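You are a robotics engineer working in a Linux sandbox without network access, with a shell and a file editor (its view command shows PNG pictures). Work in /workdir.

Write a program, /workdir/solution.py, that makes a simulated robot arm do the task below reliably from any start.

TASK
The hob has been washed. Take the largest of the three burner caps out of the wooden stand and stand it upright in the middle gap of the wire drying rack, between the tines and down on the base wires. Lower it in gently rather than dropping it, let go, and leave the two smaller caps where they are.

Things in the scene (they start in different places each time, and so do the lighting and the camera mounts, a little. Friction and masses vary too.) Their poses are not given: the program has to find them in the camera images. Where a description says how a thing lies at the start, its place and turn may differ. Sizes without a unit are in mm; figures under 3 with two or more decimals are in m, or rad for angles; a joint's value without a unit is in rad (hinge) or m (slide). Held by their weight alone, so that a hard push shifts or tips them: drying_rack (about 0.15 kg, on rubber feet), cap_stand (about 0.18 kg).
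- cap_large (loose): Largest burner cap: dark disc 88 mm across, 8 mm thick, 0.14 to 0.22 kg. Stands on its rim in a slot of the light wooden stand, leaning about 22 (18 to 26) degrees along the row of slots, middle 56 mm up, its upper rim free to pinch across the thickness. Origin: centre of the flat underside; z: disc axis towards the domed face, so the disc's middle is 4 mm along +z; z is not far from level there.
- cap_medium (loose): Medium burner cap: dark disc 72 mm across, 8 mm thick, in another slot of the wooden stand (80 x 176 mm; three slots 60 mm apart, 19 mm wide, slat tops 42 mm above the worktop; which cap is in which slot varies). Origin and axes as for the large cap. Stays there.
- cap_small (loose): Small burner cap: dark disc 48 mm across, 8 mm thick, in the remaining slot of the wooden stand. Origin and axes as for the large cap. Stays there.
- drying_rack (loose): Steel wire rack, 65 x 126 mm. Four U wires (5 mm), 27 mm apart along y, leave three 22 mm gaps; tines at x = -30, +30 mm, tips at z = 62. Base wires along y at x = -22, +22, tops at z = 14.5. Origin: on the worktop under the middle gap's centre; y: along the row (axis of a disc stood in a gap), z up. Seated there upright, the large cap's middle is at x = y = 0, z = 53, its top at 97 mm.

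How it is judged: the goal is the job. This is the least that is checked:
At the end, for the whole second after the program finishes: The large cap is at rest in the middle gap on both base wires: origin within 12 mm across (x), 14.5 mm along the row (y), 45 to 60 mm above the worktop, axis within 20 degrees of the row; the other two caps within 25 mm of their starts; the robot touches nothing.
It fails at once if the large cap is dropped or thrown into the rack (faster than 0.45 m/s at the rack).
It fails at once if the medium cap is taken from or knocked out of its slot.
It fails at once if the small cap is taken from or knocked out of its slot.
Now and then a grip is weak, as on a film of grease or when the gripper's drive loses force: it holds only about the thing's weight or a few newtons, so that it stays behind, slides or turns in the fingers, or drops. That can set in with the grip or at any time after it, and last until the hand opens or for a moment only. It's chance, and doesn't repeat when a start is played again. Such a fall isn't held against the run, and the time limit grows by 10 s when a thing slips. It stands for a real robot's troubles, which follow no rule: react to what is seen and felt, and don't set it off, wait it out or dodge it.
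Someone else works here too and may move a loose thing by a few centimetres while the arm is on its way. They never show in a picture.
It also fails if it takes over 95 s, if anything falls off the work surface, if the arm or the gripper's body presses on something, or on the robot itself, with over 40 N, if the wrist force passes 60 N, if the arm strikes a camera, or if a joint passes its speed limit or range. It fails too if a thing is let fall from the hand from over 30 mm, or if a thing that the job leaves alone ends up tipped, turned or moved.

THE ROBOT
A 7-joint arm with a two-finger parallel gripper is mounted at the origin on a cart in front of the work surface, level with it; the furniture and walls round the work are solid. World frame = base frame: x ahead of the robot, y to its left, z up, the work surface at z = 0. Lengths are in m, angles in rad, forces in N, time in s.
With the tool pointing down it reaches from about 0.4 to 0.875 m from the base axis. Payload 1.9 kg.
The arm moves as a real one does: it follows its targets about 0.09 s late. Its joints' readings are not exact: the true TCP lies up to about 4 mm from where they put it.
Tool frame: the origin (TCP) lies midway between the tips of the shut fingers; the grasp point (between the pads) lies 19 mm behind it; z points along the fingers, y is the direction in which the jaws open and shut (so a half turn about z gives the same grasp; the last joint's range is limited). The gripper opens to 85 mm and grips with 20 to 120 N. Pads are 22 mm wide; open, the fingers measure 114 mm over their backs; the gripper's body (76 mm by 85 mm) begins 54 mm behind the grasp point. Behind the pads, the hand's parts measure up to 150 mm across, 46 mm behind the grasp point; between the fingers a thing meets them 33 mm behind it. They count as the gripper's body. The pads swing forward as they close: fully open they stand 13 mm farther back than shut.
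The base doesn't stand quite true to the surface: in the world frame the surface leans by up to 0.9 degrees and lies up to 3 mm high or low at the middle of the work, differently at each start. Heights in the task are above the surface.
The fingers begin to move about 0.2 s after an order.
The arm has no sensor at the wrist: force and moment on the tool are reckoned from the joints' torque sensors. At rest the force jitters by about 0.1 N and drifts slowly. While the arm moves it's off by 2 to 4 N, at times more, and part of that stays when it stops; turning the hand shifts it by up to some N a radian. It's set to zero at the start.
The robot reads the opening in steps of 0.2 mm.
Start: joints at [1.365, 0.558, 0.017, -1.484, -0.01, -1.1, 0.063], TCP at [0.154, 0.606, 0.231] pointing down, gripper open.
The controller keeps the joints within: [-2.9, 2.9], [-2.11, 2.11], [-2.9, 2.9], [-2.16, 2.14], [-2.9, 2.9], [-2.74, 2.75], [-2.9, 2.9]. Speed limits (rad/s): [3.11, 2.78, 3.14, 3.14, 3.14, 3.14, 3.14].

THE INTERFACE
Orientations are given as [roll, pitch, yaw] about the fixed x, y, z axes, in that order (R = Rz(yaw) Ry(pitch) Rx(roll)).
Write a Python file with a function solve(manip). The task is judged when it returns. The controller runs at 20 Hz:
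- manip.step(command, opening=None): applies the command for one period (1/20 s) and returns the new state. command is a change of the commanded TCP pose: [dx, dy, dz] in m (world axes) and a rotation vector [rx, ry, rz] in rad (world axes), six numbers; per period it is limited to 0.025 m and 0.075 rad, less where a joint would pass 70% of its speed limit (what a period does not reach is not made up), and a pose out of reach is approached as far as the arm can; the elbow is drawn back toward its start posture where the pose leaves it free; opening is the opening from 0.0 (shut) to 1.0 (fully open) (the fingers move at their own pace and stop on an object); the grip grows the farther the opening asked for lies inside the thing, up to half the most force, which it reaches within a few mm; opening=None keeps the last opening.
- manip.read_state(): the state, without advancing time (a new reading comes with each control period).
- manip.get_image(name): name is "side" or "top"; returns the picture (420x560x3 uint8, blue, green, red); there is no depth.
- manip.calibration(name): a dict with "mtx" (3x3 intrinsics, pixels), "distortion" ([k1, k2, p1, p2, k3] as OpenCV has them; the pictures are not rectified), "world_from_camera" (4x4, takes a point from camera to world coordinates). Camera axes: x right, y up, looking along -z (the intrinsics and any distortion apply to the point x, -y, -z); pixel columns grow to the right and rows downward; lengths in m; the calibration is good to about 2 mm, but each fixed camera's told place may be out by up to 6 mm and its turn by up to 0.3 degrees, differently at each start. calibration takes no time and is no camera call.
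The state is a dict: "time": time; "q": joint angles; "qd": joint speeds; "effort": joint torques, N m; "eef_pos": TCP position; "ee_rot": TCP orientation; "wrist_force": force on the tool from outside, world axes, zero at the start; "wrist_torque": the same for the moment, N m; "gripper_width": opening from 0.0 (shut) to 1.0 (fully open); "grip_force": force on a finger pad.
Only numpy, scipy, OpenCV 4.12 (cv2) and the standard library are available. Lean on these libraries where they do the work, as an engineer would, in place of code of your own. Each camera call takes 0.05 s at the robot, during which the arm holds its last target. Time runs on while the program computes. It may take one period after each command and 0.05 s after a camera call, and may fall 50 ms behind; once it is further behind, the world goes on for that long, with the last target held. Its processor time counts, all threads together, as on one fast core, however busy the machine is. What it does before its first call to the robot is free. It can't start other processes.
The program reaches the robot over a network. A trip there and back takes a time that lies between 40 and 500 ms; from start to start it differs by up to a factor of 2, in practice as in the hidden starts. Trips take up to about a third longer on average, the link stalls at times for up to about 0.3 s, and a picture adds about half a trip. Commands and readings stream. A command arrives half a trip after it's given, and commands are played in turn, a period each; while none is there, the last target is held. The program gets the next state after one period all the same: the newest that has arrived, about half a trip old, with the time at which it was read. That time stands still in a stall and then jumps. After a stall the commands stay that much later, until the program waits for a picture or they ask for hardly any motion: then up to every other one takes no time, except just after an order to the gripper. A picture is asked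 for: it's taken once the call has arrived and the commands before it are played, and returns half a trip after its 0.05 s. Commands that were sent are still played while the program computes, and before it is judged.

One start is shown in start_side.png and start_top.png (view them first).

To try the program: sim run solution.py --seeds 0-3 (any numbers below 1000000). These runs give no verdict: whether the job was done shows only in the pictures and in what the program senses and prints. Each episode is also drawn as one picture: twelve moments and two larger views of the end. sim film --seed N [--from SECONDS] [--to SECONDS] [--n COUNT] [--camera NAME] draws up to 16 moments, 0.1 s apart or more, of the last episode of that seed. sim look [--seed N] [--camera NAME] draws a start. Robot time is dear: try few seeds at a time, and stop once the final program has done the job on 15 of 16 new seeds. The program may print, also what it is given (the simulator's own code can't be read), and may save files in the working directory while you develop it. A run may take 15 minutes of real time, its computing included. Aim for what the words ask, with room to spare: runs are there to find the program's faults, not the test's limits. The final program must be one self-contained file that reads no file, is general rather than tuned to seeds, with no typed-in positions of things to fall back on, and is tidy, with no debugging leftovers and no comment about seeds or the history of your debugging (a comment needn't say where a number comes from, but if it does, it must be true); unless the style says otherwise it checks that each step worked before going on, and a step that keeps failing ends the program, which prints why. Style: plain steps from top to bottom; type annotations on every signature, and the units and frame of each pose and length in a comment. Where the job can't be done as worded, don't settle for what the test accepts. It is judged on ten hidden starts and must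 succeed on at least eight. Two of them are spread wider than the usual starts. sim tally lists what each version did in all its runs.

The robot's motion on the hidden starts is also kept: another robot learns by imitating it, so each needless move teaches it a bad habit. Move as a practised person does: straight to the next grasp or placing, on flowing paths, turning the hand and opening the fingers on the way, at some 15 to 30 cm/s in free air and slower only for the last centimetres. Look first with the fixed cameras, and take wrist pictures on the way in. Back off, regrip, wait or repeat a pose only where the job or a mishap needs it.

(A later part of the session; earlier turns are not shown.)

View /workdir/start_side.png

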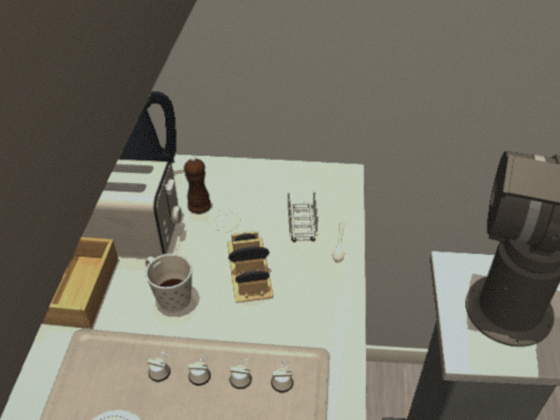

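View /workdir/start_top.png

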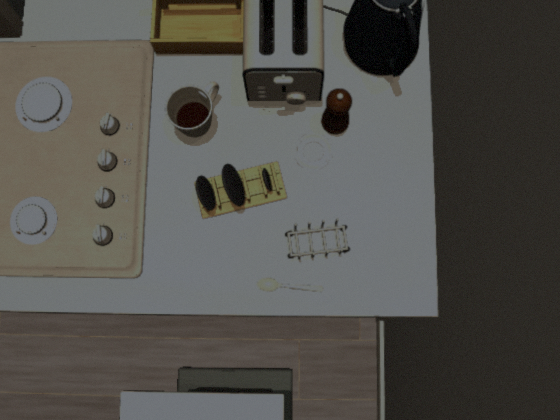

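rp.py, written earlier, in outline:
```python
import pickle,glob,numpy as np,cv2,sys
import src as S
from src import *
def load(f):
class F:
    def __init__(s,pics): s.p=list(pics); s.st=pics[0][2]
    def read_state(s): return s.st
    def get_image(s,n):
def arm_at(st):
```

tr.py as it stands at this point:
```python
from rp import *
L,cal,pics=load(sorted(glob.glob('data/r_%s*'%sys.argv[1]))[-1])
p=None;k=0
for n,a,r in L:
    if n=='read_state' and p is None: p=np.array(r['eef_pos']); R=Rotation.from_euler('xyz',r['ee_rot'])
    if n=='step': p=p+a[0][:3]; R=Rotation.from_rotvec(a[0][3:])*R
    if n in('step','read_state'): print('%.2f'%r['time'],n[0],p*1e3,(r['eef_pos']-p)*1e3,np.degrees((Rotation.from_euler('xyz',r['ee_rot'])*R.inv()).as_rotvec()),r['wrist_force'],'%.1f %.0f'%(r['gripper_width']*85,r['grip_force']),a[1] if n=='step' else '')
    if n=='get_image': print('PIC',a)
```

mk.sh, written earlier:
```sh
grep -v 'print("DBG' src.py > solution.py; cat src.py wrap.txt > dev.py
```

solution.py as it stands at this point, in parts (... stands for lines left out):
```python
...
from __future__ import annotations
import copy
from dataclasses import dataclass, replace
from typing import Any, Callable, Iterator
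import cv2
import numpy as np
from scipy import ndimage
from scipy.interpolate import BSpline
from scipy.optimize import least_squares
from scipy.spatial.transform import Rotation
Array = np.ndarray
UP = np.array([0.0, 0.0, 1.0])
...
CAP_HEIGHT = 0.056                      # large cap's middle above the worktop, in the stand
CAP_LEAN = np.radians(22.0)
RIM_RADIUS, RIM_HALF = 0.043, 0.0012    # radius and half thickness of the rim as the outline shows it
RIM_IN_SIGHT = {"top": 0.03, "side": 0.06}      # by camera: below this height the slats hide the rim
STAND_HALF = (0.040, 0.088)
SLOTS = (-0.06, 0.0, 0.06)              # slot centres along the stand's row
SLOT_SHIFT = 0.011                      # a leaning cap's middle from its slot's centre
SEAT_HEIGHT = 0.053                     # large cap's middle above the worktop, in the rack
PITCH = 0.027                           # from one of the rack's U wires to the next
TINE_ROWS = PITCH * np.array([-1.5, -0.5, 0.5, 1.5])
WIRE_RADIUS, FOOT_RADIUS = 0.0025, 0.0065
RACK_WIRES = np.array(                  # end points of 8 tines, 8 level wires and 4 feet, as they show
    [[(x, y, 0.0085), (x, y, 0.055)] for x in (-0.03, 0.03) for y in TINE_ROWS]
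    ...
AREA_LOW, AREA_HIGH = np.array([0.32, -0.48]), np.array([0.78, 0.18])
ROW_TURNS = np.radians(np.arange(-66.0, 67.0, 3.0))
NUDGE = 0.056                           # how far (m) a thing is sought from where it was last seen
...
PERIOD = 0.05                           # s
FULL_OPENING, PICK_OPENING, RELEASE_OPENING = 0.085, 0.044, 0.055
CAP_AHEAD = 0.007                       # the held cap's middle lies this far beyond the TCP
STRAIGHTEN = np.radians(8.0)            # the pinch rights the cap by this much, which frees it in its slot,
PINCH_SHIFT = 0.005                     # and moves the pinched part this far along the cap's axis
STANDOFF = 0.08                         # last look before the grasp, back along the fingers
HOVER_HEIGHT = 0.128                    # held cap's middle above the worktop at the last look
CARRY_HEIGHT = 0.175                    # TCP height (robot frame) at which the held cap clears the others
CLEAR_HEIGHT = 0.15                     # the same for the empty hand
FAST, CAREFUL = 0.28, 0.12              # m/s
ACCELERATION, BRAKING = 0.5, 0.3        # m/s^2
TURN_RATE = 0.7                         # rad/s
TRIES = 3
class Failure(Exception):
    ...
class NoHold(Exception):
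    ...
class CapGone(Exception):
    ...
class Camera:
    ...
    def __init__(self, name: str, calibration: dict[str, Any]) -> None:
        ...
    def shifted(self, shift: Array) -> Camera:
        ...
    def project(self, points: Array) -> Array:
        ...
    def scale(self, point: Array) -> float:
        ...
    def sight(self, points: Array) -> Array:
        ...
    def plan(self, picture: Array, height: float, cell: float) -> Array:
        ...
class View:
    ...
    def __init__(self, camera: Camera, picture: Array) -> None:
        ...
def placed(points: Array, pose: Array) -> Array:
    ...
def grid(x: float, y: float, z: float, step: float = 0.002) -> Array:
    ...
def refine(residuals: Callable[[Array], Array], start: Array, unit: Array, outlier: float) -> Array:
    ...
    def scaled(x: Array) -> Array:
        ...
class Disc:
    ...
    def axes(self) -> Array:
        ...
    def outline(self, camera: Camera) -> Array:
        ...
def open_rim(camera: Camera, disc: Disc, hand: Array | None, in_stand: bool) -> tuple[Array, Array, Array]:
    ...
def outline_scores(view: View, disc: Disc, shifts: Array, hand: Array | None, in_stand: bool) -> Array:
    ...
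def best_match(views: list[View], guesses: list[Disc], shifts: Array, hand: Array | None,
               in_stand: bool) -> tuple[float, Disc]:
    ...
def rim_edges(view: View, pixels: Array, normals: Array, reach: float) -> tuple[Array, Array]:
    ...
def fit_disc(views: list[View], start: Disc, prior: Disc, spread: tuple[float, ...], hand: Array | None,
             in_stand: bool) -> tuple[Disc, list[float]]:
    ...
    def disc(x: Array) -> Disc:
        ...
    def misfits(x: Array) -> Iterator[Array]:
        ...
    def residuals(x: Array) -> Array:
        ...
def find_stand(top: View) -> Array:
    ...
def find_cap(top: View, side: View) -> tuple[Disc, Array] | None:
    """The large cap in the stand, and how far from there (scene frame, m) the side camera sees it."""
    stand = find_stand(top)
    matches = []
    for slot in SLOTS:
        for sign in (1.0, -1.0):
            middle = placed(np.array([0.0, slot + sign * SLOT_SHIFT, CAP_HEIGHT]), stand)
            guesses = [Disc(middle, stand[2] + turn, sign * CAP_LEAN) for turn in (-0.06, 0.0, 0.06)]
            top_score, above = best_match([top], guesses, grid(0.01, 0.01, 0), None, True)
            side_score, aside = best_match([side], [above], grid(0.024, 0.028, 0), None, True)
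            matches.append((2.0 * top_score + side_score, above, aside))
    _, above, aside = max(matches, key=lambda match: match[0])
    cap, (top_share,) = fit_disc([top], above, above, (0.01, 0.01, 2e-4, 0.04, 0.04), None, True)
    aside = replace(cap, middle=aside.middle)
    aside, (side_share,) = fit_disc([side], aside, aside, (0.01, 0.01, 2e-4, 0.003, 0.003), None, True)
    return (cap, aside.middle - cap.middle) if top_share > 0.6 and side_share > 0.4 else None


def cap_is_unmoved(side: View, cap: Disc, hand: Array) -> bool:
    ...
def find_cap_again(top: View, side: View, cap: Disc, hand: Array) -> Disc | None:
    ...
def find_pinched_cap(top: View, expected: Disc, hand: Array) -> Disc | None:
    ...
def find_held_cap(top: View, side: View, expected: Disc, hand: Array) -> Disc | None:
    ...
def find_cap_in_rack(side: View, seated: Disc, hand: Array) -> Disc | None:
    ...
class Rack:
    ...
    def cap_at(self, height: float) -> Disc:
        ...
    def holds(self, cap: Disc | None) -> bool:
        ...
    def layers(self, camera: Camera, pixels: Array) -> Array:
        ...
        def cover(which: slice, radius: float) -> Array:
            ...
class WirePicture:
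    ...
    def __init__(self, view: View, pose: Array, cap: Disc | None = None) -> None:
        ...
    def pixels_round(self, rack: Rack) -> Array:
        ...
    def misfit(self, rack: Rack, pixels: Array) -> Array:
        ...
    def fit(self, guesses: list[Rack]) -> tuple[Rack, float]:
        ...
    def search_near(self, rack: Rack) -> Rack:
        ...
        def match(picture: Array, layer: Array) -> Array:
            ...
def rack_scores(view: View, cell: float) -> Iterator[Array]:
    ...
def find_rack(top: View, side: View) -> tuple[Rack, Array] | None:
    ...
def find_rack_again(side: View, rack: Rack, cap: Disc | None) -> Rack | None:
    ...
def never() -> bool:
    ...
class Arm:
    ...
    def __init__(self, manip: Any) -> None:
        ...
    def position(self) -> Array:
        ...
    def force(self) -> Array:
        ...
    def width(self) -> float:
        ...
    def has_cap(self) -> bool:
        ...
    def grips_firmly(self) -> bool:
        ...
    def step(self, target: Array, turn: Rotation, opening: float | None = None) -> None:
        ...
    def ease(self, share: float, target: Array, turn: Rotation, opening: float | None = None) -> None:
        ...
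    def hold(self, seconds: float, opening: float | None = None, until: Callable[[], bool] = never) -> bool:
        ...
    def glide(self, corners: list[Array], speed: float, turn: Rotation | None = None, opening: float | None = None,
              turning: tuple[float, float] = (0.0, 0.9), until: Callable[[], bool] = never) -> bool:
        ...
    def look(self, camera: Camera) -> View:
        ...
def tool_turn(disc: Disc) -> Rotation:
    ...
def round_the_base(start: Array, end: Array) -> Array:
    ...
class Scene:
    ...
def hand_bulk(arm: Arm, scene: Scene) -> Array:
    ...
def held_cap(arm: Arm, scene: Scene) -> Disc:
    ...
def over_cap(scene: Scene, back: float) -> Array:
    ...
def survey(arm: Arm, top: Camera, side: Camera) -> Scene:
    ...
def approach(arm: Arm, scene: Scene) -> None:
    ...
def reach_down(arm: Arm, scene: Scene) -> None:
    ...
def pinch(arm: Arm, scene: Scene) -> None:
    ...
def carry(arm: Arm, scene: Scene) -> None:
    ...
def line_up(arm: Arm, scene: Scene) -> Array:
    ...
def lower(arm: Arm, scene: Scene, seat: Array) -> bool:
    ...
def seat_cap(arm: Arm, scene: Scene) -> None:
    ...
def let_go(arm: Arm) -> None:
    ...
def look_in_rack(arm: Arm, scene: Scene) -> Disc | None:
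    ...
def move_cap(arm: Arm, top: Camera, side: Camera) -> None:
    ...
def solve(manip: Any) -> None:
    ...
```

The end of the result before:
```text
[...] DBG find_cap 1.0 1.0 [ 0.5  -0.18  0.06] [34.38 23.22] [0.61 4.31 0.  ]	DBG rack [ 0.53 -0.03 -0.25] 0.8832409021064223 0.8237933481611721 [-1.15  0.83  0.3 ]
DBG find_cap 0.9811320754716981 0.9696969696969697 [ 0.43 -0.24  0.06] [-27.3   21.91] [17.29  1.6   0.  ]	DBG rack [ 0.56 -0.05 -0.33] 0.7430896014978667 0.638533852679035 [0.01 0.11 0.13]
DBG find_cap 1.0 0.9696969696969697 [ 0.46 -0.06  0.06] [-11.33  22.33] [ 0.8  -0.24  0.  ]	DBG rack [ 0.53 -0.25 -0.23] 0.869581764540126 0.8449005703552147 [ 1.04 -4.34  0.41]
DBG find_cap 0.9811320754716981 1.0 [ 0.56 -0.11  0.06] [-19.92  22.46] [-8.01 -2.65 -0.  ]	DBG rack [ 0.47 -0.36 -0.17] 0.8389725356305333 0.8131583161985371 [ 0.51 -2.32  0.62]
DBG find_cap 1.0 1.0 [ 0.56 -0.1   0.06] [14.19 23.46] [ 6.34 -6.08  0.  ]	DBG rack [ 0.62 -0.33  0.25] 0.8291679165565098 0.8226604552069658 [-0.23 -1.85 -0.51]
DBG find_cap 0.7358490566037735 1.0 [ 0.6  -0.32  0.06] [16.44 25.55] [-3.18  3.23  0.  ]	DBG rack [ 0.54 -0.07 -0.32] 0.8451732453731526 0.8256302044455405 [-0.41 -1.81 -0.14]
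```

```bash
cd /workdir; sed -i 's/if top_share > 0.6 and side_share > 0.4 else None/if top_share > 0.5 and side_share > 0.4 else None/' src.py; sh mk.sh
cat > wrap2.txt <<'E'
    arm=Arm(P()); home=np.array([.154,.606,.231]); l=np.append(arm.target[:2],.23)
    arm.glide([l,round_the_base(l,home),home],.4); P().get_image('top'); P().read_state(); P().get_image('side'); P().read_state()
    pickle.dump(log, open('data/h_%s_%d.pkl' % (key, time.time()), 'wb'))
E
cat dev.py wrap2.txt > dev2.py; sim run dev2.py --seeds 3,8,16-21 | grep -v -e drawn -e peaks_
cat > cmp.py <<'E'
from rp import *
S.print=lambda *a:None
T=[]
for f in sorted(glob.glob('data/h_*'),key=lambda f:f[-14:])[-int(sys.argv[1]):]:
    L,cal,pics=load(f); top=Camera('top',cal['top']); a,b=View(top,pics[0][1]),View(top,pics[-2][1])
    st=find_stand(a); P=[top.plan(v.warmth,.01,.001) for v in(a,b)]
    i,j=((st[:2]-AREA_LOW)*1e3).astype(int); P=[cv2.getRectSubPix(p,(240,160),(int(j),int(i))) for p in P]
    P=[np.clip((p-np.median(p))/.3,0,1).astype(np.float32) for p in P]
    _,W=cv2.findTransformECC(P[0],P[1],np.eye(2,3,dtype=np.float32),cv2.MOTION_EUCLIDEAN); d=W@[120,80,1]-[120,80]
    print(f[7:14],'stand moved',d[::-1],'mm',round(np.degrees(W[1,0]),1))
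    t=[cv2.convertScaleAbs(top.plan(p[1],.05,.001),alpha=170/np.median(p[1][150:280,200:350]))[40:370,40:560] for p in(pics[0],pics[-2])]
    t=np.hstack(t); cv2.putText(t,f[7:14],(5,20),0,.6,(0,0,255),2); T.append(t)
T+=[T[0]*0]*(len(T)%2)
cv2.imwrite('z.png',np.vstack([np.hstack(T[i:i+2]) for i in range(0,len(T),2)]))
E
python3 cmp.py 8
```

View /workdir/z.png

```text
seed 3: ran (78.37 s, 2.86 s of it while the program computed)
  peaks (forces smoothed over 0.04 s; joint_speed as a share of its limit): {'wrist_N': 22.99, 'joint_speed': 0.36}; upsets: ['drying_rack was moved 25 mm at 5.7 s']
  printed:
    DBG find_cap 1.0 1.0 [ 0.558 -0.145  0.056] [-25.389  22.091] [0.841 0.922 0.001]
    DBG rack [ 0.563 -0.288  0.056] 0.8691313249028838 0.7977076649789515 [-1.182 -1.562 -0.375]
    DBG unmoved 1.0 [ 1.43  -0.078  0.001]
    DBG grip 0.0074847775175644025 59.837483167648315 [-0.318 -2.066 -2.543]
    DBG pinched 1.0 [-2.308 -5.871 -0.002]
    DBG held side 1.0 [ 0.101 -0.337  2.389]
    DBG held both 0.96 1.0 [ 0.66  -3.049  0.373]
    DBG rack again 0.47316193946070173 [-12.692  22.839  -0.72 ]
    DBG touch True [0.062 0.18  0.788] [ 0.     0.    -2.565] [-1.8 -1.9 -1.7 -1.8 -1.8 -1.2  0.5  1.5]
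    DBG seated 0.8979591836734694 [-0.49   0.724 -0.004] [-0.501  0.582]
    DBG rack again 0.3359357330862034 [38.609 57.051 16.376]
    The cap stands in the wrong gap; taking it out again.
    DBG unmoved 1.0 [-0.022  0.439 -0.003]
    DBG grip 0.0074847775175644025 60.6509006023407 [ 1.435 -1.485  6.602]
    DBG pinched 0.6875 [ 1.1   -2.996  0.002]
    DBG held side 1.0 [ 0.753  0.015 -0.708]
    DBG held both 1.0 1.0 [ 0.762 -0.079 -0.811]
    DBG rack again 0.799336499586954 [-40.595 -56.496 -15.858]
    DBG touch True [ 0.361  0.259 -0.01 ] [ 0.     0.    -2.989] [-1.7 -1.9 -1.7 -2.  -1.3 -0.7  0.3  1.5]
    DBG seated 0.9183673469387755 [-0.323  0.75  -0.004] [-0.883  0.375]
    DBG rack again 0.34089837219798547 [39.924 53.964 12.164]
    The cap stands in the wrong gap; taking it out again.
    DBG unmoved 1.0 [-0.032  0.487 -0.003]
    DBG grip 0.0074847775175644025 59.86189842224121 [ 1.521 -1.846  1.573]
    DBG pinched 0.75 [ 0.599 -0.028  0.001]
    DBG held side 1.0 [ 0.199  0.037 -0.874]
    DBG held both 1.0 1.0 [-0.052  1.086 -0.033]
    DBG rack again 0.8330278292016675 [-41.622 -53.414 -12.328]
    DBG touch True [0.23  0.275 0.571] [ 0.     0.    -2.242] [-2.5 -2.6 -2.6 -2.6 -2.5 -2.5 -1.2  2. ]
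    DBG seated 0.9183673469387755 [-0.605 -0.272 -0.006] [-1.056 -0.044]
    DBG rack again 0.3329148165298401 [40.062 53.451 12.934]
    The cap stands in the wrong gap; taking it out again.
    DBG unmoved 1.0 [-0.069  0.294 -0.002]
    DBG grip 0.0074847775175644025 59.82594072818756 [-1.46  -1.334  1.731]
    DBG pinched 0.75 [1.216 0.001 0.002]
    DBG held side 1.0 [-0.177  0.059 -1.252]
    DBG held both 1.0 1.0 [-0.344  0.675 -0.758]
    DBG rack again 0.8010010877083351 [-40.032 -53.539 -13.253]
    DBG touch True [0.155 0.49  0.398] [ 0.     0.    -2.812] [-1.7 -1.8 -2.1 -2.3 -2.4 -1.8 -0.2  1. ]
    DBG seated 0.8979591836734694 [-0.64   0.733 -0.004] [-0.873 -0.08 ]
    DBG rack again 0.337042585323589 [38.475 53.698 11.66 ]
    The cap stands in the wrong gap; taking it out again.
    Stopped: the cap kept getting away.
    KEY 0.23064
    peak [-3.817  0.251 22.43 ] 19.7667 min grip 59.23611402511597
seed 8: ran (27.41 s, 1.16 s of it while the program computed)
  peaks (forces smoothed over 0.04 s; joint_speed as a share of its limit): {'wrist_N': 20.07, 'joint_speed': 0.27}; upsets: ['drying_rack was moved 16 mm at 11.6 s']
  printed:
    DBG find_cap 0.9811320754716981 1.0 [ 0.48  -0.267  0.056] [-16.045  22.707] [ -1.623 -10.799   0.003]
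    DBG rack [ 0.517 -0.014  0.198] 0.8510579013695586 0.8725727838306259 [0.382 1.785 0.098]
    DBG unmoved 1.0 [-0.429 -0.157  0.001]
    DBG grip 0.0074847775175644025 59.60776448249817 [-0.216  9.031 -3.686]
    DBG pinched 1.0 [-1.018 -8.21  -0.001]
    DBG held side 1.0 [ 0.727  0.209 -0.987]
    DBG held both 0.5652173913043478 1.0 [ 0.725  0.992 -0.185]
    DBG rack again 0.42357295786831106 [ 9.285 13.464 -0.151]
    DBG touch True [-0.261  0.25  -0.172] [ 0.     0.    -2.648] [-1.9 -1.9 -1.8 -1.8 -1.7 -1.9 -0.8  1.1]
    DBG seated 0.9591836734693877 [-0.056  1.05   0.003] [-0.627 -0.402]
    DBG rack again 0.5354569872550844 [ 0.087 -0.667 -0.035]
    The large cap stands in the rack's middle gap.
    KEY 0.23218
    peak [-4.485  6.582 20.565] 19.3917 min grip 59.60677742958069
seed 16: ran (31.18 s, 2.0 s of it while the program computed)
  peaks (forces smoothed over 0.04 s; joint_speed as a share of its limit): {'wrist_N': 17.88, 'joint_speed': 0.31}; upsets: ['drying_rack was moved 20 mm at 13.7 s']
  printed:
    DBG find_cap 0.6415094339622641 0.36363636363636365 [ 0.46  -0.076  0.056] [ 14.111 -22.895] [12.023 39.564 -0.   ]
    DBG find_cap 0.6415094339622641 0.30303030303030304 [ 0.46  -0.076  0.056] [ 14.003 -23.264] [11.292 39.573 -0.001]
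    DBG find_cap 1.0 0.9393939393939394 [0.446 0.044 0.056] [11.741 22.916] [7.045 0.682 0.   ]
    DBG rack [ 0.427 -0.362 -0.11 ] 0.8495559826042588 0.8373909329042706 [-0.545 -5.617  0.03 ]
    DBG unmoved 0.8571428571428571 [-0.196 -0.491  0.001]
    DBG grip 0.007671896955503512 59.00404214859009 [-2.849  1.204 -2.039]
    DBG pinched 1.0 [ 2.49  -7.132  0.001]
    DBG held side 1.0 [-2.979  0.076 -0.943]
    DBG held both 0.6363636363636364 1.0 [-2.696 -2.733 -2.824]
    DBG rack again 0.7158000464189593 [20.08  -4.26   0.393]
    DBG touch True [0.047 0.255 0.647] [ 0.     0.    -2.053] [ 0.1  0.3  0.4  0.1 -0.   0.8  2.5  3.8]
    DBG seated 0.8571428571428571 [-0.204 -0.74  -0.005] [ 0.582 -1.517]
    DBG rack again 0.640334128403559 [-0.073 -1.086  0.177]
    The large cap stands in the rack's middle gap.
    KEY 0.22678
    peak [-7.529  5.369 18.427] 22.1833 min grip 21.207332611083984
seed 17: ran (28.52 s, 0.87 s of it while the program computed)
  peaks (forces smoothed over 0.04 s; joint_speed as a share of its limit): {'wrist_N': 25.53, 'joint_speed': 0.26}
  printed:
    DBG find_cap 0.9056603773584906 1.0 [ 0.484 -0.307  0.056] [22.588 24.395] [  5.146 -13.96   -0.001]
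    DBG rack [ 0.606 -0.071 -0.097] 0.8659368144488766 0.8249666181533466 [-1.02   1.173  0.135]
    DBG unmoved 1.0 [-0.873  0.007 -0.   ]
    DBG grip 0.0074847775175644025 60.015660524368286 [ 1.177  0.506 -1.162]
    DBG pinched 1.0 [ 1.435 -1.224  0.002]
    DBG held side 0.9818181818181818 [-0.116  0.065 -1.254]
    DBG held both 0.6071428571428571 0.9818181818181818 [ 0.176 -0.653 -1.881]
    DBG rack again 0.670826665597908 [ 0.118 -0.366  0.016]
    DBG touch True [0.089 0.29  3.303] [ 0.    -0.    -0.132] [-0.1  0.   0.2  0.6  0.6  1.3  1.6  3.1]
    DBG seated 0.9183673469387755 [-0.717 -3.794  0.004] [0.16  3.098]
    DBG rack again 0.5614589401944476 [-0.05  -0.379 -0.221]
    The large cap stands in the rack's middle gap.
    KEY 0.24234
    peak [-6.856  3.102 25.808] 19.575 min grip 27.42309182882309
seed 18: ran (27.09 s, 1.03 s of it while the program computed)
  peaks (forces smoothed over 0.04 s; joint_speed as a share of its limit): {'wrist_N': 16.16, 'joint_speed': 0.28}; upsets: ['drying_rack was moved 35 mm at 10.8 s']
  printed:
    DBG find_cap 1.0 1.0 [ 0.599 -0.092  0.056] [-10.241  22.853] [-0.51  -1.057  0.   ]
    DBG rack [ 0.474 -0.315 -0.301] 0.8469662694812694 0.8282288207453472 [-0.389  0.455  0.284]
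    DBG unmoved 0.9444444444444444 [ 0.575  1.034 -0.002]
    DBG grip 0.007671896955503512 58.99311304092407 [ 2.191 -3.182  3.718]
    DBG pinched 1.0 [0.579 2.015 0.002]
    DBG held side 0.9818181818181818 [-1.066  0.069 -0.854]
    DBG held both 0.625 0.9818181818181818 [-1.043  1.597  0.442]
    DBG rack again 0.46528791238903844 [30.647 15.809  0.123]
    DBG touch True [-0.032  0.292  1.594] [ 0.     0.    -0.985] [-0.3 -0.3 -0.3 -0.2 -0.2 -0.   1.6  3.7]
    DBG seated 0.8979591836734694 [-1.087 -4.544  0.   ] [-2.464  8.353]
    DBG rack again 0.19808974771993926 [ 37.825  58.525 -13.136]
    The large cap stands in the rack's middle gap.
    KEY 0.20353
    peak [-0.714  2.837 17.415] 18.4833 min grip 20.52804172039032
seed 19: ran (28.9 s, 1.47 s of it while the program computed)
  peaks (forces smoothed over 0.04 s; joint_speed as a share of its limit): {'wrist_N': 20.73, 'joint_speed': 0.27}
  printed:
    DBG find_cap 1.0 0.9696969696969697 [0.566 0.022 0.056] [ 0.208 21.665] [ 3.647 -5.176 -0.   ]
    DBG rack [ 0.6   -0.31  -0.314] 0.8718522642604867 0.816354470738284 [ 0.641 -0.348  0.213]
    DBG unmoved 1.0 [ 0.134 -0.432  0.001]
    DBG grip 0.007671896955503512 59.188297390937805 [-0.268 -1.72   4.214]
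    DBG pinched 1.0 [-0.614  3.216 -0.   ]
    DBG held side 1.0 [ 1.161  0.306 -4.262]
    DBG held both 0.21428571428571427 1.0 [ 1.204 -0.187 -4.675]
    DBG rack again 0.6947687739543471 [-0.01   0.001  0.155]
    DBG touch True [ 0.517  0.118 -1.209] [ 0.     0.    -4.816] [-2.5 -2.4 -2.4 -2.4 -1.  -0.7  0.1  0.8]
    DBG seated 0.8571428571428571 [-0.262 -1.214  0.001] [-1.981  4.704]
    DBG rack again 0.6014157529301779 [ 0.329 -1.16  -0.024]
    The large cap stands in the rack's middle gap.
    KEY 0.21946
    peak [-2.002  2.686 20.473] 19.8667 min grip 21.65118008852005
seed 20: ran (26.79 s, 1.29 s of it while the program computed)
  peaks (forces smoothed over 0.04 s; joint_speed as a share of its limit): {'wrist_N': 15.04, 'joint_speed': 0.35}; upsets: ['drying_rack was moved 26 mm at 6.9 s']
  printed:
    DBG find_cap 0.9811320754716981 1.0 [ 0.493 -0.116  0.056] [18.754 24.712] [ 8.299 -1.091 -0.   ]
    DBG rack [ 0.524 -0.34   0.013] 0.7079639520936181 0.7508702537339633 [-0.288 -1.576 -0.326]
    DBG unmoved 1.0 [-0.707 -0.439  0.001]
    DBG grip 0.007671896955503512 59.35064256191254 [ 3.176  0.214 -1.952]
    DBG pinched 0.7222222222222222 [ 4.891 -7.448  0.002]
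    DBG held side 1.0 [-3.076 -0.21   1.513]
    DBG held both 0.68 0.9827586206896551 [-2.415 -3.158 -0.526]
    DBG rack again 0.7774975376968567 [-21.385  15.418  -0.192]
    DBG touch True [0.027 0.266 2.181] [ 0.     0.    -0.348] [-0.2 -0.4 -0.5 -0.5 -0.4 -0.1  1.3  2.5]
    DBG seated 0.8571428571428571 [-0.745 -1.742 -0.007] [0.156 3.062]
    DBG rack again 0.510664978596363 [0.764 0.829 0.456]
    The large cap stands in the rack's middle gap.
    KEY 0.24393
    peak [-0.033  0.737 15.338] 18.2833 min grip 59.31214392185211
seed 21: ran (25.29 s, 0.92 s of it while the program computed)
  peaks (forces smoothed over 0.04 s; joint_speed as a share of its limit): {'wrist_N': 22.49, 'joint_speed': 0.29}
  printed:
    DBG find_cap 0.9811320754716981 1.0 [ 0.517 -0.193  0.056] [-5.532 23.498] [-13.362  -2.919  -0.   ]
    DBG rack [ 0.461  0.037 -0.292] 0.8644838333388692 0.8326209499684052 [ 0.705 -1.849  0.233]
    DBG unmoved 1.0 [ 0.912  0.283 -0.001]
    DBG grip 0.007671896955503512 58.749518394470215 [-0.669 -2.413  0.274]
    DBG pinched 1.0 [1.488 1.296 0.002]
    DBG held side 1.0 [ 0.827  0.297 -3.063]
    DBG held both 0.8666666666666667 1.0 [ 0.681  2.216 -1.148]
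    DBG rack again 0.7593898387645983 [-0.064 -0.396  0.365]
    DBG touch True [0.453 0.254 0.179] [ 0.    0.   -2.36] [-0.1 -0.1 -0.2  0.2  0.4  1.5  2.   4.4]
    DBG seated 0.8979591836734694 [ 0.21  -0.577 -0.   ] [1.426 4.166]
    DBG rack again 0.5897555896953577 [-0.093  0.276  0.691]
    The large cap stands in the rack's middle gap.
    KEY 0.26728
    peak [-1.639  0.643 23.684] 17.675 min grip 58.33407461643219
8 run
0.24234 stand moved [ 1.93 -4.7 ] mm 0.2
0.23218 stand moved [-1.77 -7.04] mm 0.4
0.22678 stand moved [ 1.34 -5.86] mm 0.6
0.20353 stand moved [0.95 1.53] mm -0.4
0.21946 stand moved [0.68 3.04] mm 0.8
0.24393 stand moved [ 4.35 -9.94] mm 0.2
0.23064 stand moved [-2.63 -6.59] mm -0.4
0.26728 stand moved [0.28 0.04] mm 0.1
```

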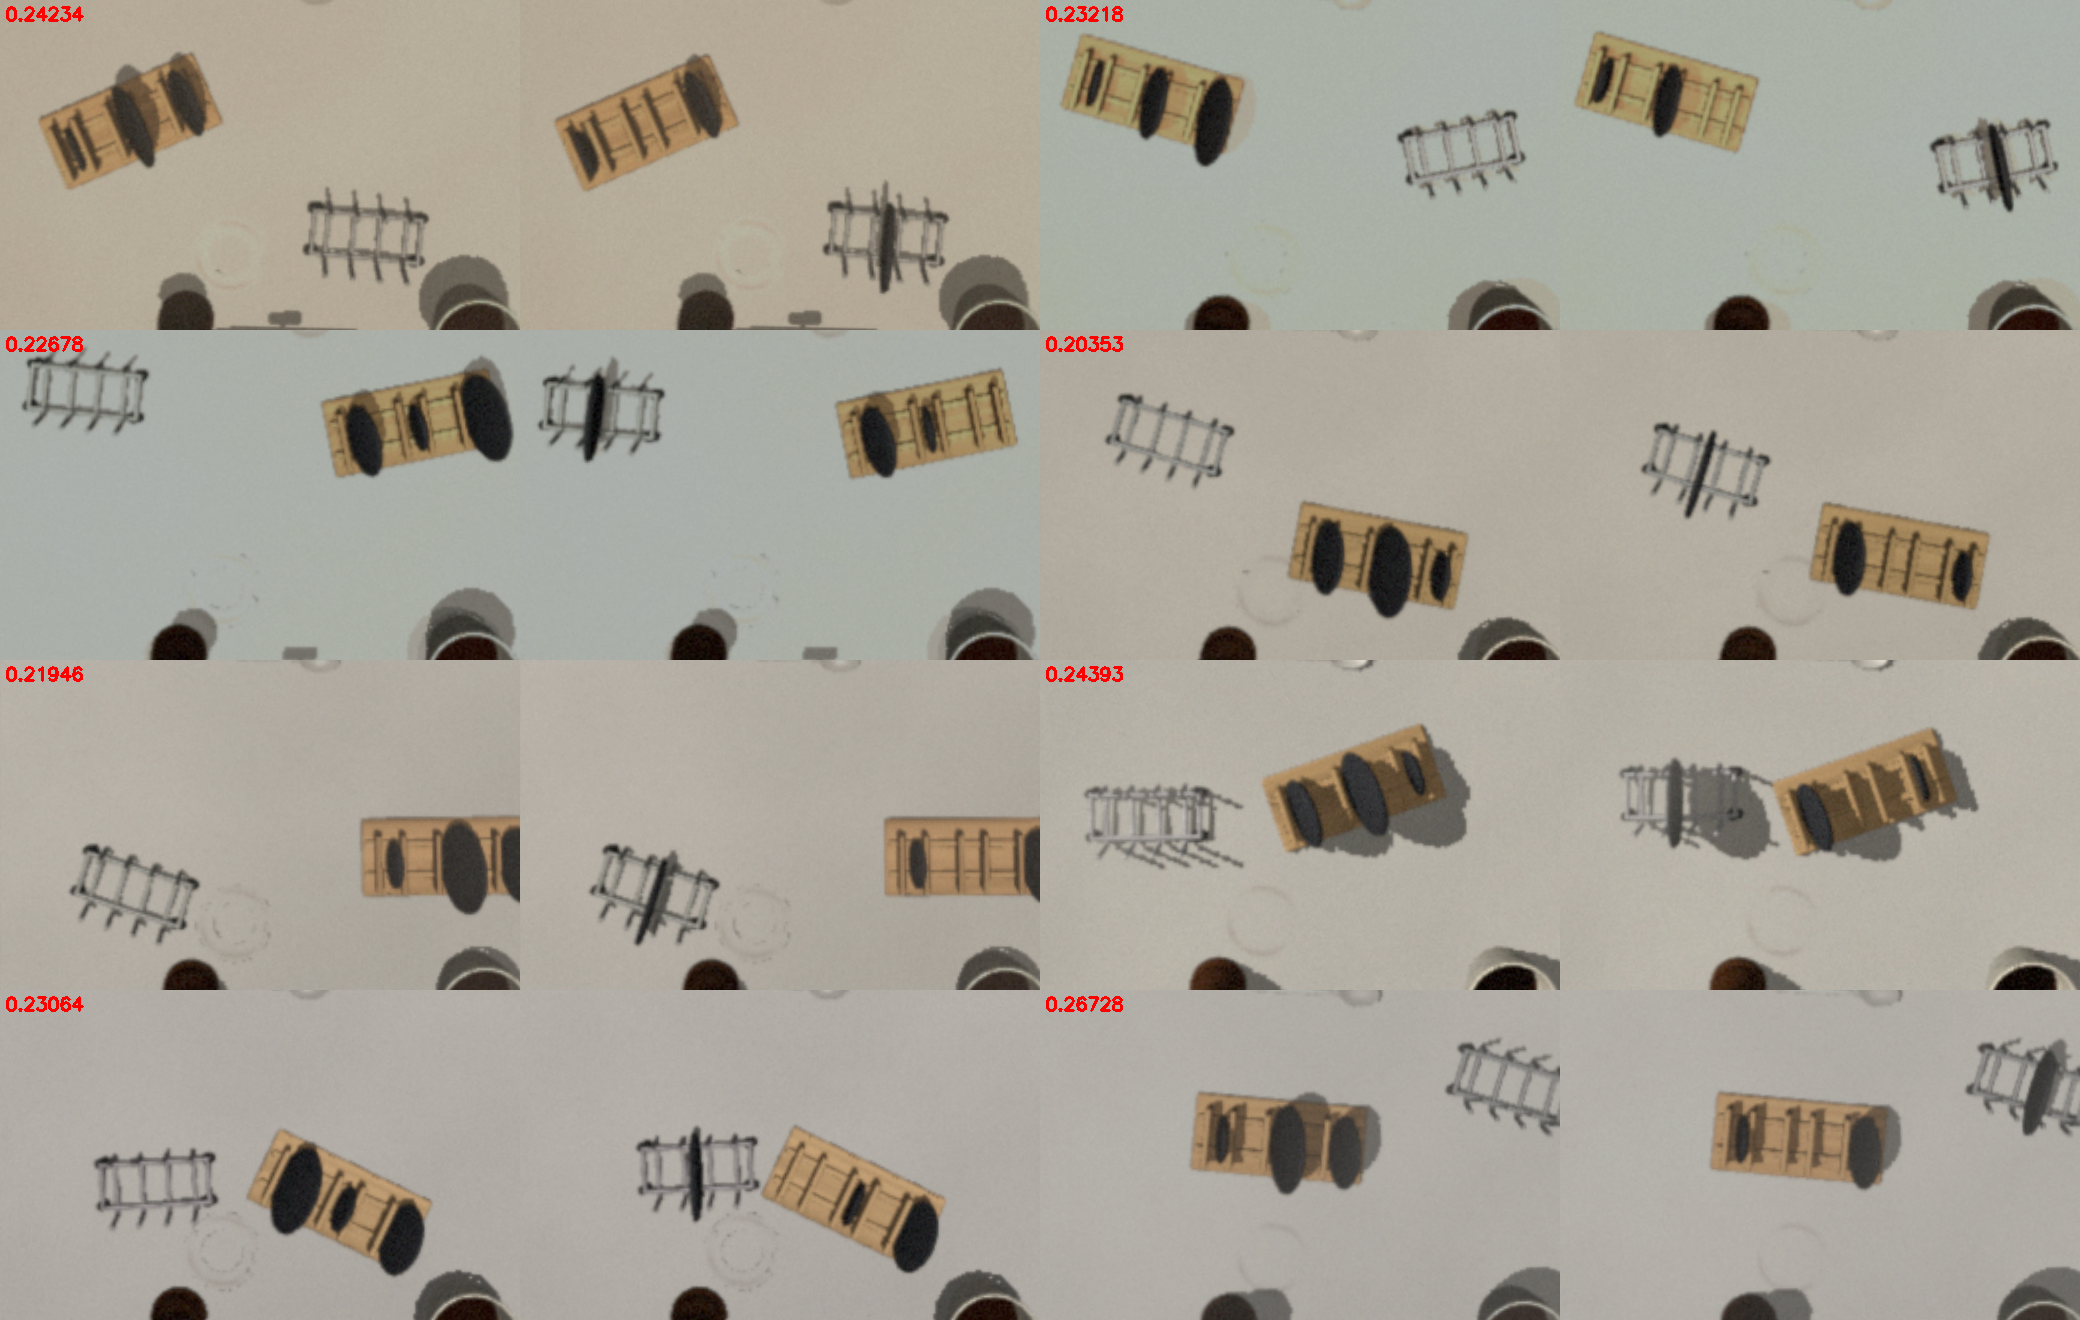

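```bash
cd /workdir; cat > v.py <<'E'
from rp import *
S.print=lambda *a:None
R=[]
for key in sys.argv[1:]:
    L,cal,pics=load(sorted(glob.glob('data/h_%s*'%key))[-1]); C={n:Camera(n,cal[n]) for n in cal}
    st=find_stand(View(C['top'],pics[0][1])); t=[]
    tops=[p for p in pics if p[0]=='top']; sides=[p for p in pics if p[0]=='side']
    for n,im,s in [tops[0],tops[1],tops[-1],sides[0],sides[2],sides[3],sides[-1]]:
        c=C[n].project(np.r_[st[:2],.04]); a=cv2.getRectSubPix(im,(110,110) if n=='top' else (110,150),tuple(c-[0,0 if n=='top' else 20])); a=(255*(a/255)**.6).astype(np.uint8)
        t.append(cv2.resize(a,(330,330) if n=='top' else (242,330),interpolation=cv2.INTER_CUBIC))
    R.append(np.hstack(t))
cv2.imwrite('z.png',np.vstack(R))
E
python3 v.py 0.24234 0.23218 0.23064 0.24393 0.20353
```

View /workdir/z.png

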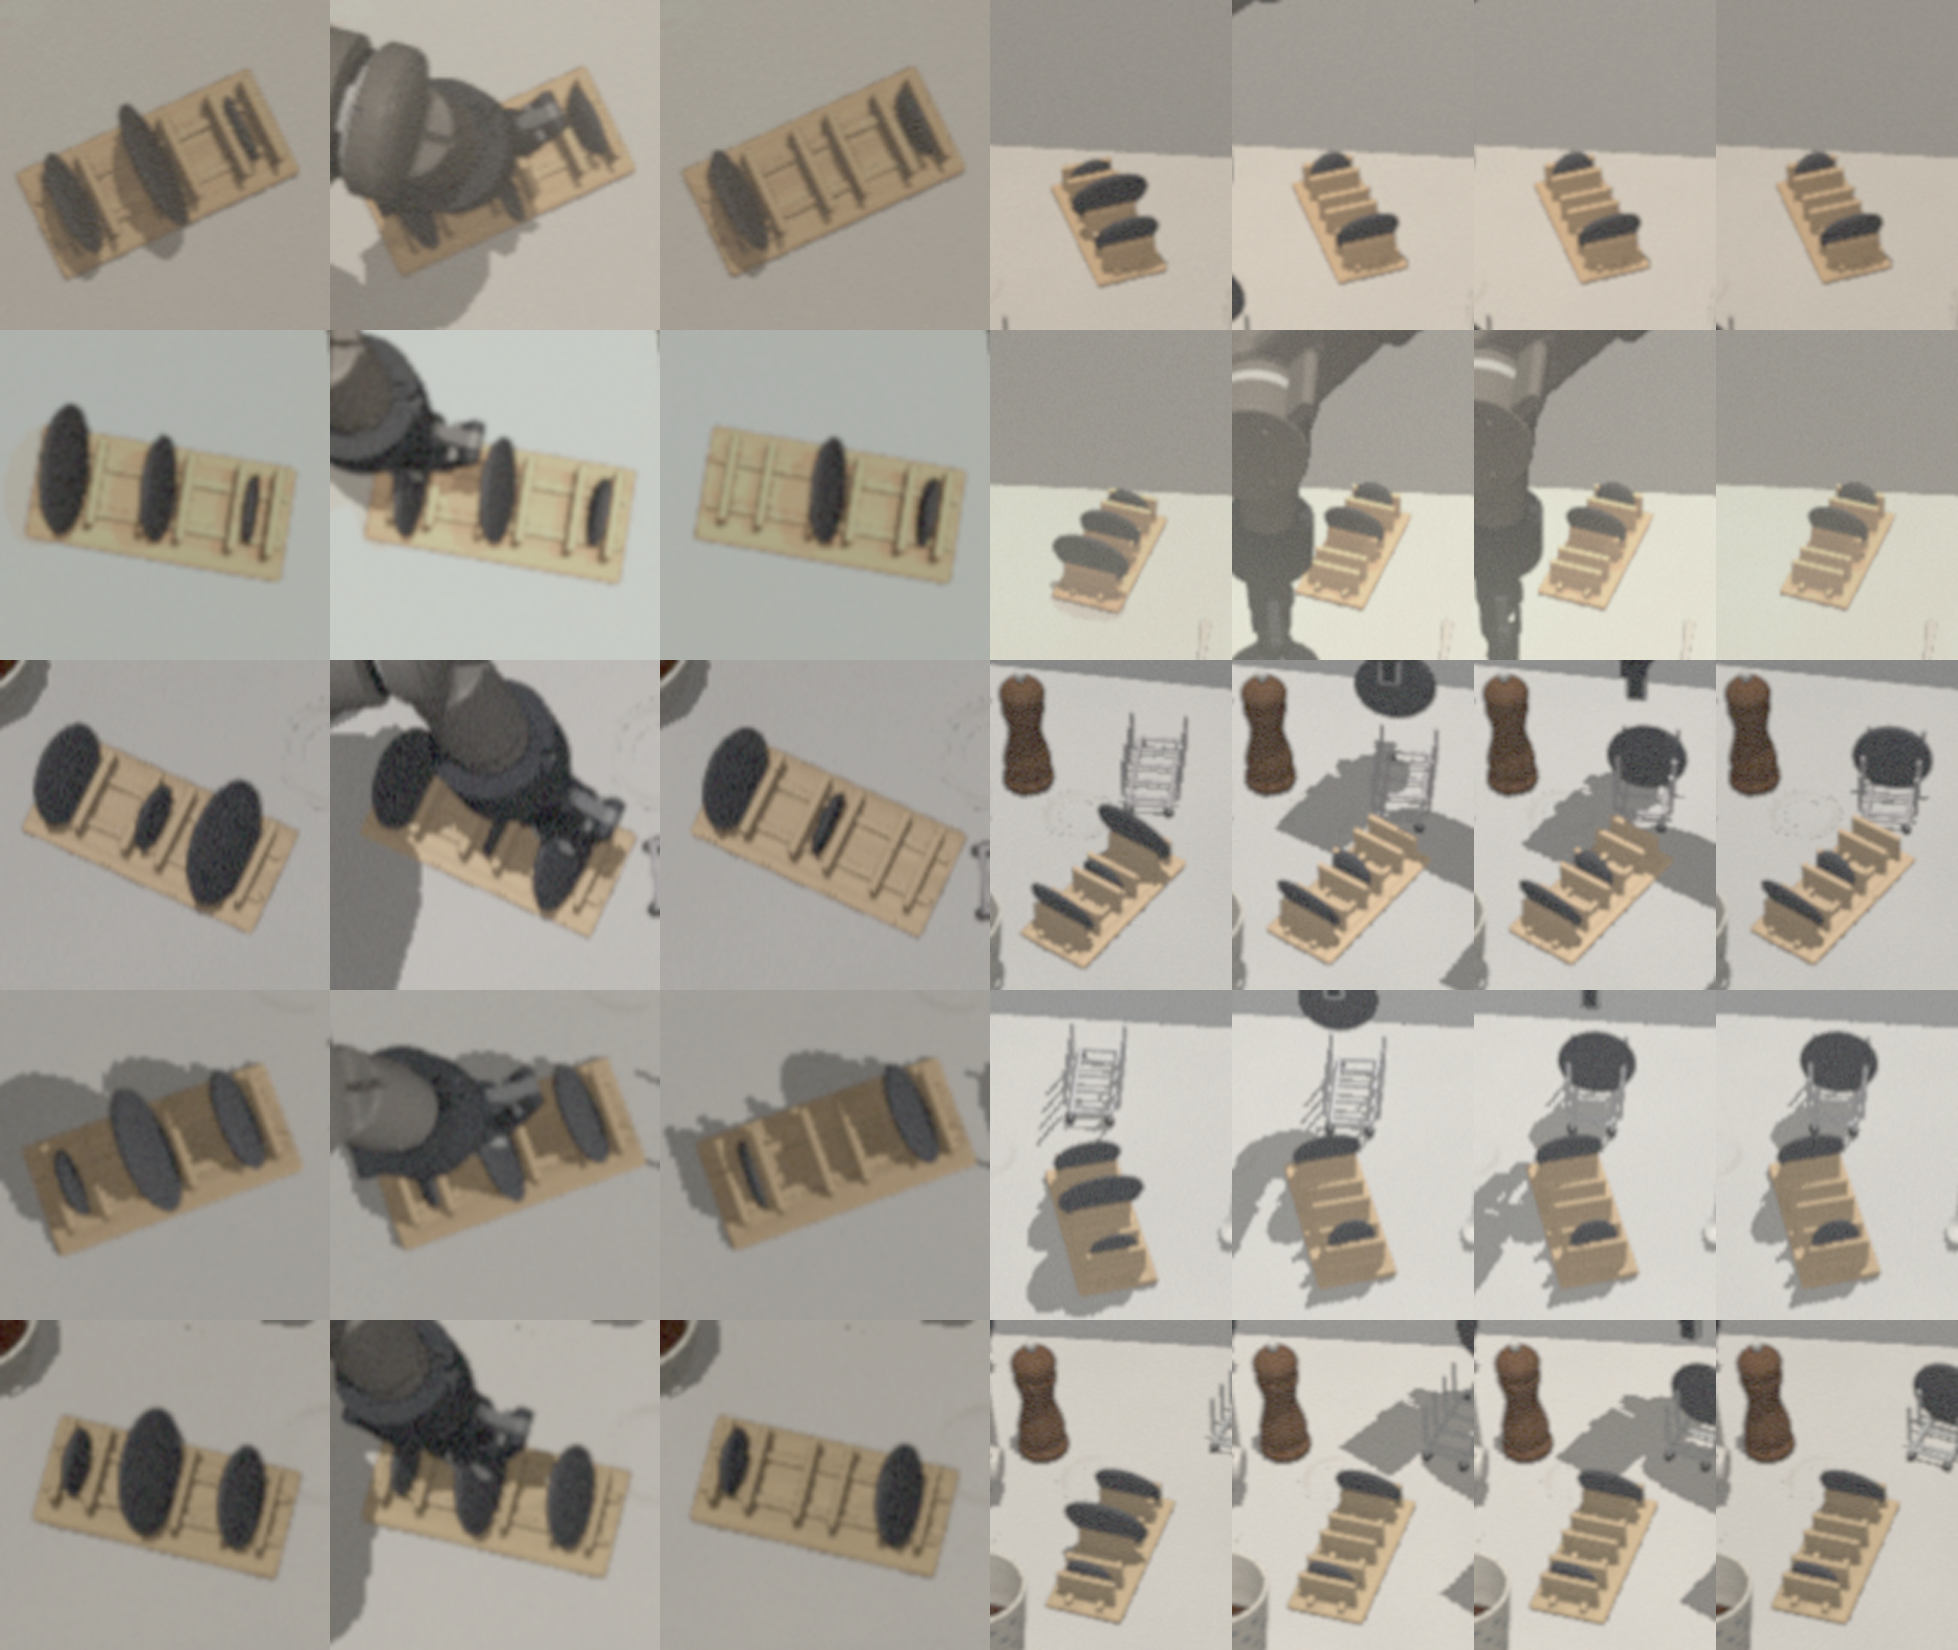

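```bash
cd /workdir; for k in 0.24234 0.24393; do python3 tr.py $k | awk '/PIC/{c++} c==3 || (c==4 && n++<3)' | tail -32; done
```

```text
7.96 s [ 485.57 -307.22   63.07] [-9.38 24.54 59.96] [-0.02 -0.22  0.08] [ 1.72 -0.17  1.6 ] 44.0 0 None
8.09 s [ 485.65 -307.42   62.59] [-7.45 18.95 45.22] [ 0.02 -0.08  0.06] [2.15 0.17 1.26] 44.0 0 None
8.14 s [ 485.68 -307.5    62.4 ] [-6.82 16.61 39.46] [ 0.03 -0.03  0.04] [ 2.07 -1.09  1.39] 44.0 0 None
8.19 s [ 485.69 -307.51   62.38] [-6.09 14.2  33.75] [0.03 0.   0.02] [ 1.8  -0.31  1.36] 44.0 0 None
8.24 s [ 485.78 -307.72   62.48] [-5.35 12.06 28.17] [-0.34 -0.14  0.01] [ 2.   -0.06  1.  ] 44.0 0 0.4799999999999999
8.30 s [ 485.94 -308.12   62.67] [-4.52  9.87 21.93] [-1.04 -0.43  0.  ] [ 2.69 -0.47  0.76] 44.0 0 0.4423529411764705
8.35 s [ 486.17 -308.66   62.94] [-3.92  8.38 16.86] [-1.98 -0.82 -0.  ] [ 1.59 -0.56  0.93] 44.0 0 0.40470588235294114
8.38 s [ 486.42 -309.27   63.24] [-3.67  7.76 13.61] [-3.06 -1.27 -0.  ] [ 2.12 -0.67  1.32] 44.0 0 0.3670588235294117
8.43 s [ 486.68 -309.88   63.54] [-3.26  6.73  9.34] [-4.13 -1.71 -0.  ] [0.93 0.15 0.86] 44.0 0 0.32941176470588235
8.47 s [ 486.9  -310.43   63.81] [-3.1   6.34  6.8 ] [-5.09 -2.12 -0.  ] [0.68 0.33 1.77] 44.0 0 0.31141868512110726
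8.53 s [ 487.09 -310.88   64.03] [-2.64  5.3   2.99] [-5.88 -2.45 -0.  ] [1.43 0.03 0.66] 44.0 0 0.2934256055363321
8.58 s [ 487.23 -311.22   64.19] [-2.38  4.86  1.01] [-6.47 -2.7   0.  ] [ 1.12 -0.39  0.83] 44.0 0 0.2754325259515571
8.63 s [ 487.31 -311.42   64.29] [-2.13  4.56 -0.23] [-6.82 -2.87  0.01] [ 0.69 -0.22  1.3 ] 44.0 0 0.257439446366782
8.67 s [ 487.36 -311.54   64.35] [-1.98  4.48 -0.72] [-7.03 -2.97  0.01] [0.73 0.23 1.15] 44.0 0 0.2394463667820069
8.72 s [ 487.39 -311.61   64.39] [-1.7   4.52 -1.07] [-7.15 -3.06  0.03] [1.19 0.63 0.89] 44.0 0 0.22145328719723179
8.77 s [ 487.41 -311.65   64.41] [-1.46  4.6  -1.16] [-7.21 -3.12  0.04] [1.1  0.6  0.86] 44.0 0 0.2034602076124567
8.84 s [ 487.42 -311.68   64.42] [-0.66  4.27 -1.69] [-7.16 -3.11  0.21] [2.36 0.49 0.75] 44.0 0 0.18546712802768164
8.89 s [ 487.43 -311.69   64.43] [-1.69  4.36 -3.37] [-6.7  -2.62  0.28] [1.5  0.39 0.45] 44.0 0 0.16747404844290656
8.93 s [ 487.43 -311.7    64.43] [-2.23  4.54 -4.48] [-6.04 -2.19  0.29] [ 1.28 -0.34 -0.22] 44.0 0 0.1494809688581315
8.98 s [ 487.44 -311.71   64.44] [-1.95  4.45 -4.82] [-5.05 -1.79  0.26] [ 1.86 -0.1   0.26] 41.2 0 0.1314878892733564
9.03 s [ 487.44 -311.71   64.44] [-1.2   3.91 -4.22] [-3.98 -1.46  0.22] [ 1.82 -0.91  0.25] 38.0 0 0.1134948096885813
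9.10 s [ 487.44 -311.71   64.44] [-0.04  2.53 -2.65] [-2.66 -1.1   0.19] [ 1.83 -0.44  0.42] 33.9 0 0.09550173010380625
9.15 s [ 487.44 -311.72   64.44] [ 0.63  1.42 -1.56] [-1.82 -0.89  0.14] [1.88 0.35 1.06] 30.7 0 0.07750865051903115
9.20 s [ 487.44 -311.72   64.44] [ 0.97  0.53 -0.89] [-1.15 -0.71  0.05] [1.21 1.53 0.57] 27.5 0 0.05951557093425605
9.21 s [ 487.44 -311.72   64.44] [ 1.    0.41 -0.82] [-1.06 -0.68  0.04] [1.26 2.17 0.41] 27.1 0 0.04152249134948096
9.26 s [ 487.44 -311.72   64.44] [ 0.82 -0.14 -0.6 ] [-0.63 -0.5  -0.01] [1.27 1.29 0.7 ] 25.4 0 0.023529411764705882
9.31 s [ 487.44 -311.72   64.44] [ 0.35 -0.39 -0.58] [-0.36 -0.33 -0.04] [1.15 0.63 0.53] 24.0 0 0.0
9.36 s [ 487.44 -311.72   64.44] [-0.07 -0.37 -0.61] [-0.2  -0.19 -0.04] [1.35 0.4  0.42] 22.5 0 None
9.41 s [ 487.44 -311.72   64.44] [-0.27 -0.16 -0.6 ] [-0.11 -0.1  -0.01] [1.79 0.37 0.29] 21.0 0 None
PIC ('top',)
10.28 r [ 487.44 -311.72   64.44] [ 0.17 -0.57  1.19] [ 0.06 -0.16 -0.08] [ 1.18  0.51 -1.16] 7.5 60 
10.32 s [ 487.42 -311.68   64.65] [ 0.28 -0.47  1.03] [ 0.05 -0.16 -0.06] [ 1.34  0.5  -1.01] 7.5 60 None
7.14 s [ 496.06 -113.24   63.05] [-4.   10.97 25.94] [-0.04  0.02  0.06] [3.19 0.3  0.24] 44.0 0 None
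7.20 s [ 496.13 -113.44   62.57] [-3.23  8.59 20.51] [-0.03  0.02  0.04] [3.29 0.23 0.86] 44.0 0 None
7.25 s [ 496.16 -113.52   62.39] [-2.61  6.64 16.03] [-0.03  0.02  0.03] [ 3.2  -0.22 -0.21] 44.0 0 None
7.31 s [ 496.16 -113.54   62.36] [-1.98  4.57 11.25] [-0.03  0.02  0.02] [ 2.94  0.61 -0.61] 44.0 0 None
7.36 s [ 496.24 -113.75   62.46] [-1.7   3.28  7.71] [-0.41 -0.09  0.01] [ 3.23  0.29 -0.12] 44.0 0 0.4799999999999999
7.41 s [ 496.37 -114.16   62.66] [-1.64  2.49  4.76] [-1.12 -0.32  0.  ] [ 3.67  0.35 -0.11] 44.0 0 0.4423529411764705
7.46 s [ 496.56 -114.71   62.93] [-1.75  2.17  2.47] [-2.09 -0.64 -0.  ] [3.53 1.11 0.77] 44.0 0 0.40470588235294114
7.51 s [ 496.77 -115.34   63.23] [-1.97  2.3   0.77] [-3.18 -1.01 -0.  ] [2.56 0.88 0.29] 44.0 0 0.3670588235294117
7.53 s [ 496.99 -115.96   63.54] [-2.2   2.82  0.  ] [-4.28 -1.38 -0.01] [ 2.68  0.75 -0.04] 44.0 0 0.32941176470588235
7.58 s [ 497.18 -116.53   63.81] [-2.37  3.4  -0.71] [-5.25 -1.71  0.02] [ 3.05  0.52 -0.34] 44.0 0 0.31141868512110726
7.66 s [ 497.33 -116.98   64.04] [-2.49  4.12 -1.23] [-6.   -2.02  0.03] [ 3.14  0.59 -0.05] 44.0 0 0.2934256055363321
7.70 s [ 497.45 -117.33   64.2 ] [-2.75  4.57 -1.56] [-6.57 -2.21  0.04] [ 3.06  0.77 -0.33] 44.0 0 0.2754325259515571
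7.75 s [ 497.52 -117.53   64.3 ] [-3.16  4.31 -1.95] [-6.89 -2.25  0.12] [3.17 0.96 0.62] 44.0 0 0.257439446366782
7.79 s [ 497.56 -117.65   64.36] [-3.67  3.77 -3.04] [-6.91 -2.15  0.22] [4.34 1.76 0.97] 44.0 0 0.2394463667820069
7.84 s [ 497.59 -117.73   64.4 ] [-5.7   3.1  -4.65] [-6.5  -1.66  0.26] [ 3.7   0.89 -0.27] 44.0 0 0.22145328719723179
7.87 s [ 497.6  -117.77   64.42] [-6.87  2.86 -5.33] [-6.18 -1.39  0.26] [ 4.05  0.69 -0.08] 44.0 0 0.2034602076124567
7.92 s [ 497.61 -117.8    64.43] [-7.74  2.55 -5.8 ] [-5.21 -0.94  0.23] [ 4.31  0.14 -0.66] 41.0 0 0.18546712802768164
8.01 s [ 497.61 -117.81   64.44] [-6.35  1.81 -4.42] [-3.14 -0.5   0.13] [ 3.4   0.74 -0.15] 34.8 0 0.16747404844290656
8.05 s [ 497.62 -117.82   64.44] [-5.65  1.29 -3.53] [-2.31 -0.37  0.06] [ 3.13  1.11 -1.1 ] 31.8 0 0.1494809688581315
8.10 s [ 497.62 -117.83   64.45] [-5.05  0.6  -2.64] [-1.47 -0.23 -0.02] [ 3.57  1.01 -0.06] 28.6 0 0.1314878892733564
8.15 s [ 497.62 -117.83   64.45] [-4.68 -0.01 -2.09] [-0.87 -0.11 -0.09] [ 4.29  1.12 -0.79] 26.6 0 0.1134948096885813
8.20 s [ 497.62 -117.84   64.45] [-4.44 -0.5  -1.77] [-0.5   0.   -0.14] [ 3.5   0.85 -0.32] 25.1 0 0.09550173010380625
8.25 s [ 497.62 -117.84   64.45] [-3.89 -0.75 -1.5 ] [-0.3   0.07 -0.14] [ 2.97  0.62 -0.2 ] 23.6 0 0.07750865051903115
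8.31 s [ 497.62 -117.84   64.45] [-3.1  -0.69 -1.27] [-0.18  0.11 -0.1 ] [ 2.07  0.05 -0.68] 21.9 0 0.05951557093425605
8.36 s [ 497.62 -117.84   64.45] [-2.54 -0.4  -1.13] [-0.13  0.12 -0.04] [ 2.28 -0.18 -0.7 ] 20.4 0 0.04152249134948096
8.41 s [ 497.62 -117.84   64.45] [-2.02 -0.06 -0.95] [-0.09  0.12  0.01] [ 2.81 -0.3  -0.55] 18.9 0 0.023529411764705882
8.46 s [ 497.62 -117.84   64.45] [-1.62  0.12 -0.73] [-0.06  0.1   0.03] [ 2.51 -0.47 -0.64] 17.4 0 0.0
8.50 s [ 497.62 -117.84   64.45] [-1.25  0.28 -0.53] [-0.03  0.07  0.04] [ 2.89 -0.36 -0.78] 15.9 0 None
8.54 s [ 497.62 -117.84   64.45] [-0.97  0.43 -0.35] [-0.    0.05  0.05] [ 3.03 -0.23 -0.94] 14.6 0 None
PIC ('top',)
9.12 r [ 497.62 -117.84   64.45] [ 0.05 -0.08  0.84] [ 0.11 -0.1  -0.08] [ 3.18  0.21 -1.95] 7.7 59 
9.14 s [ 497.61 -117.79   64.66] [ 0.08 -0.05  0.68] [ 0.1  -0.1  -0.06] [ 3.18 -0.23 -2.09] 7.7 59 None
```

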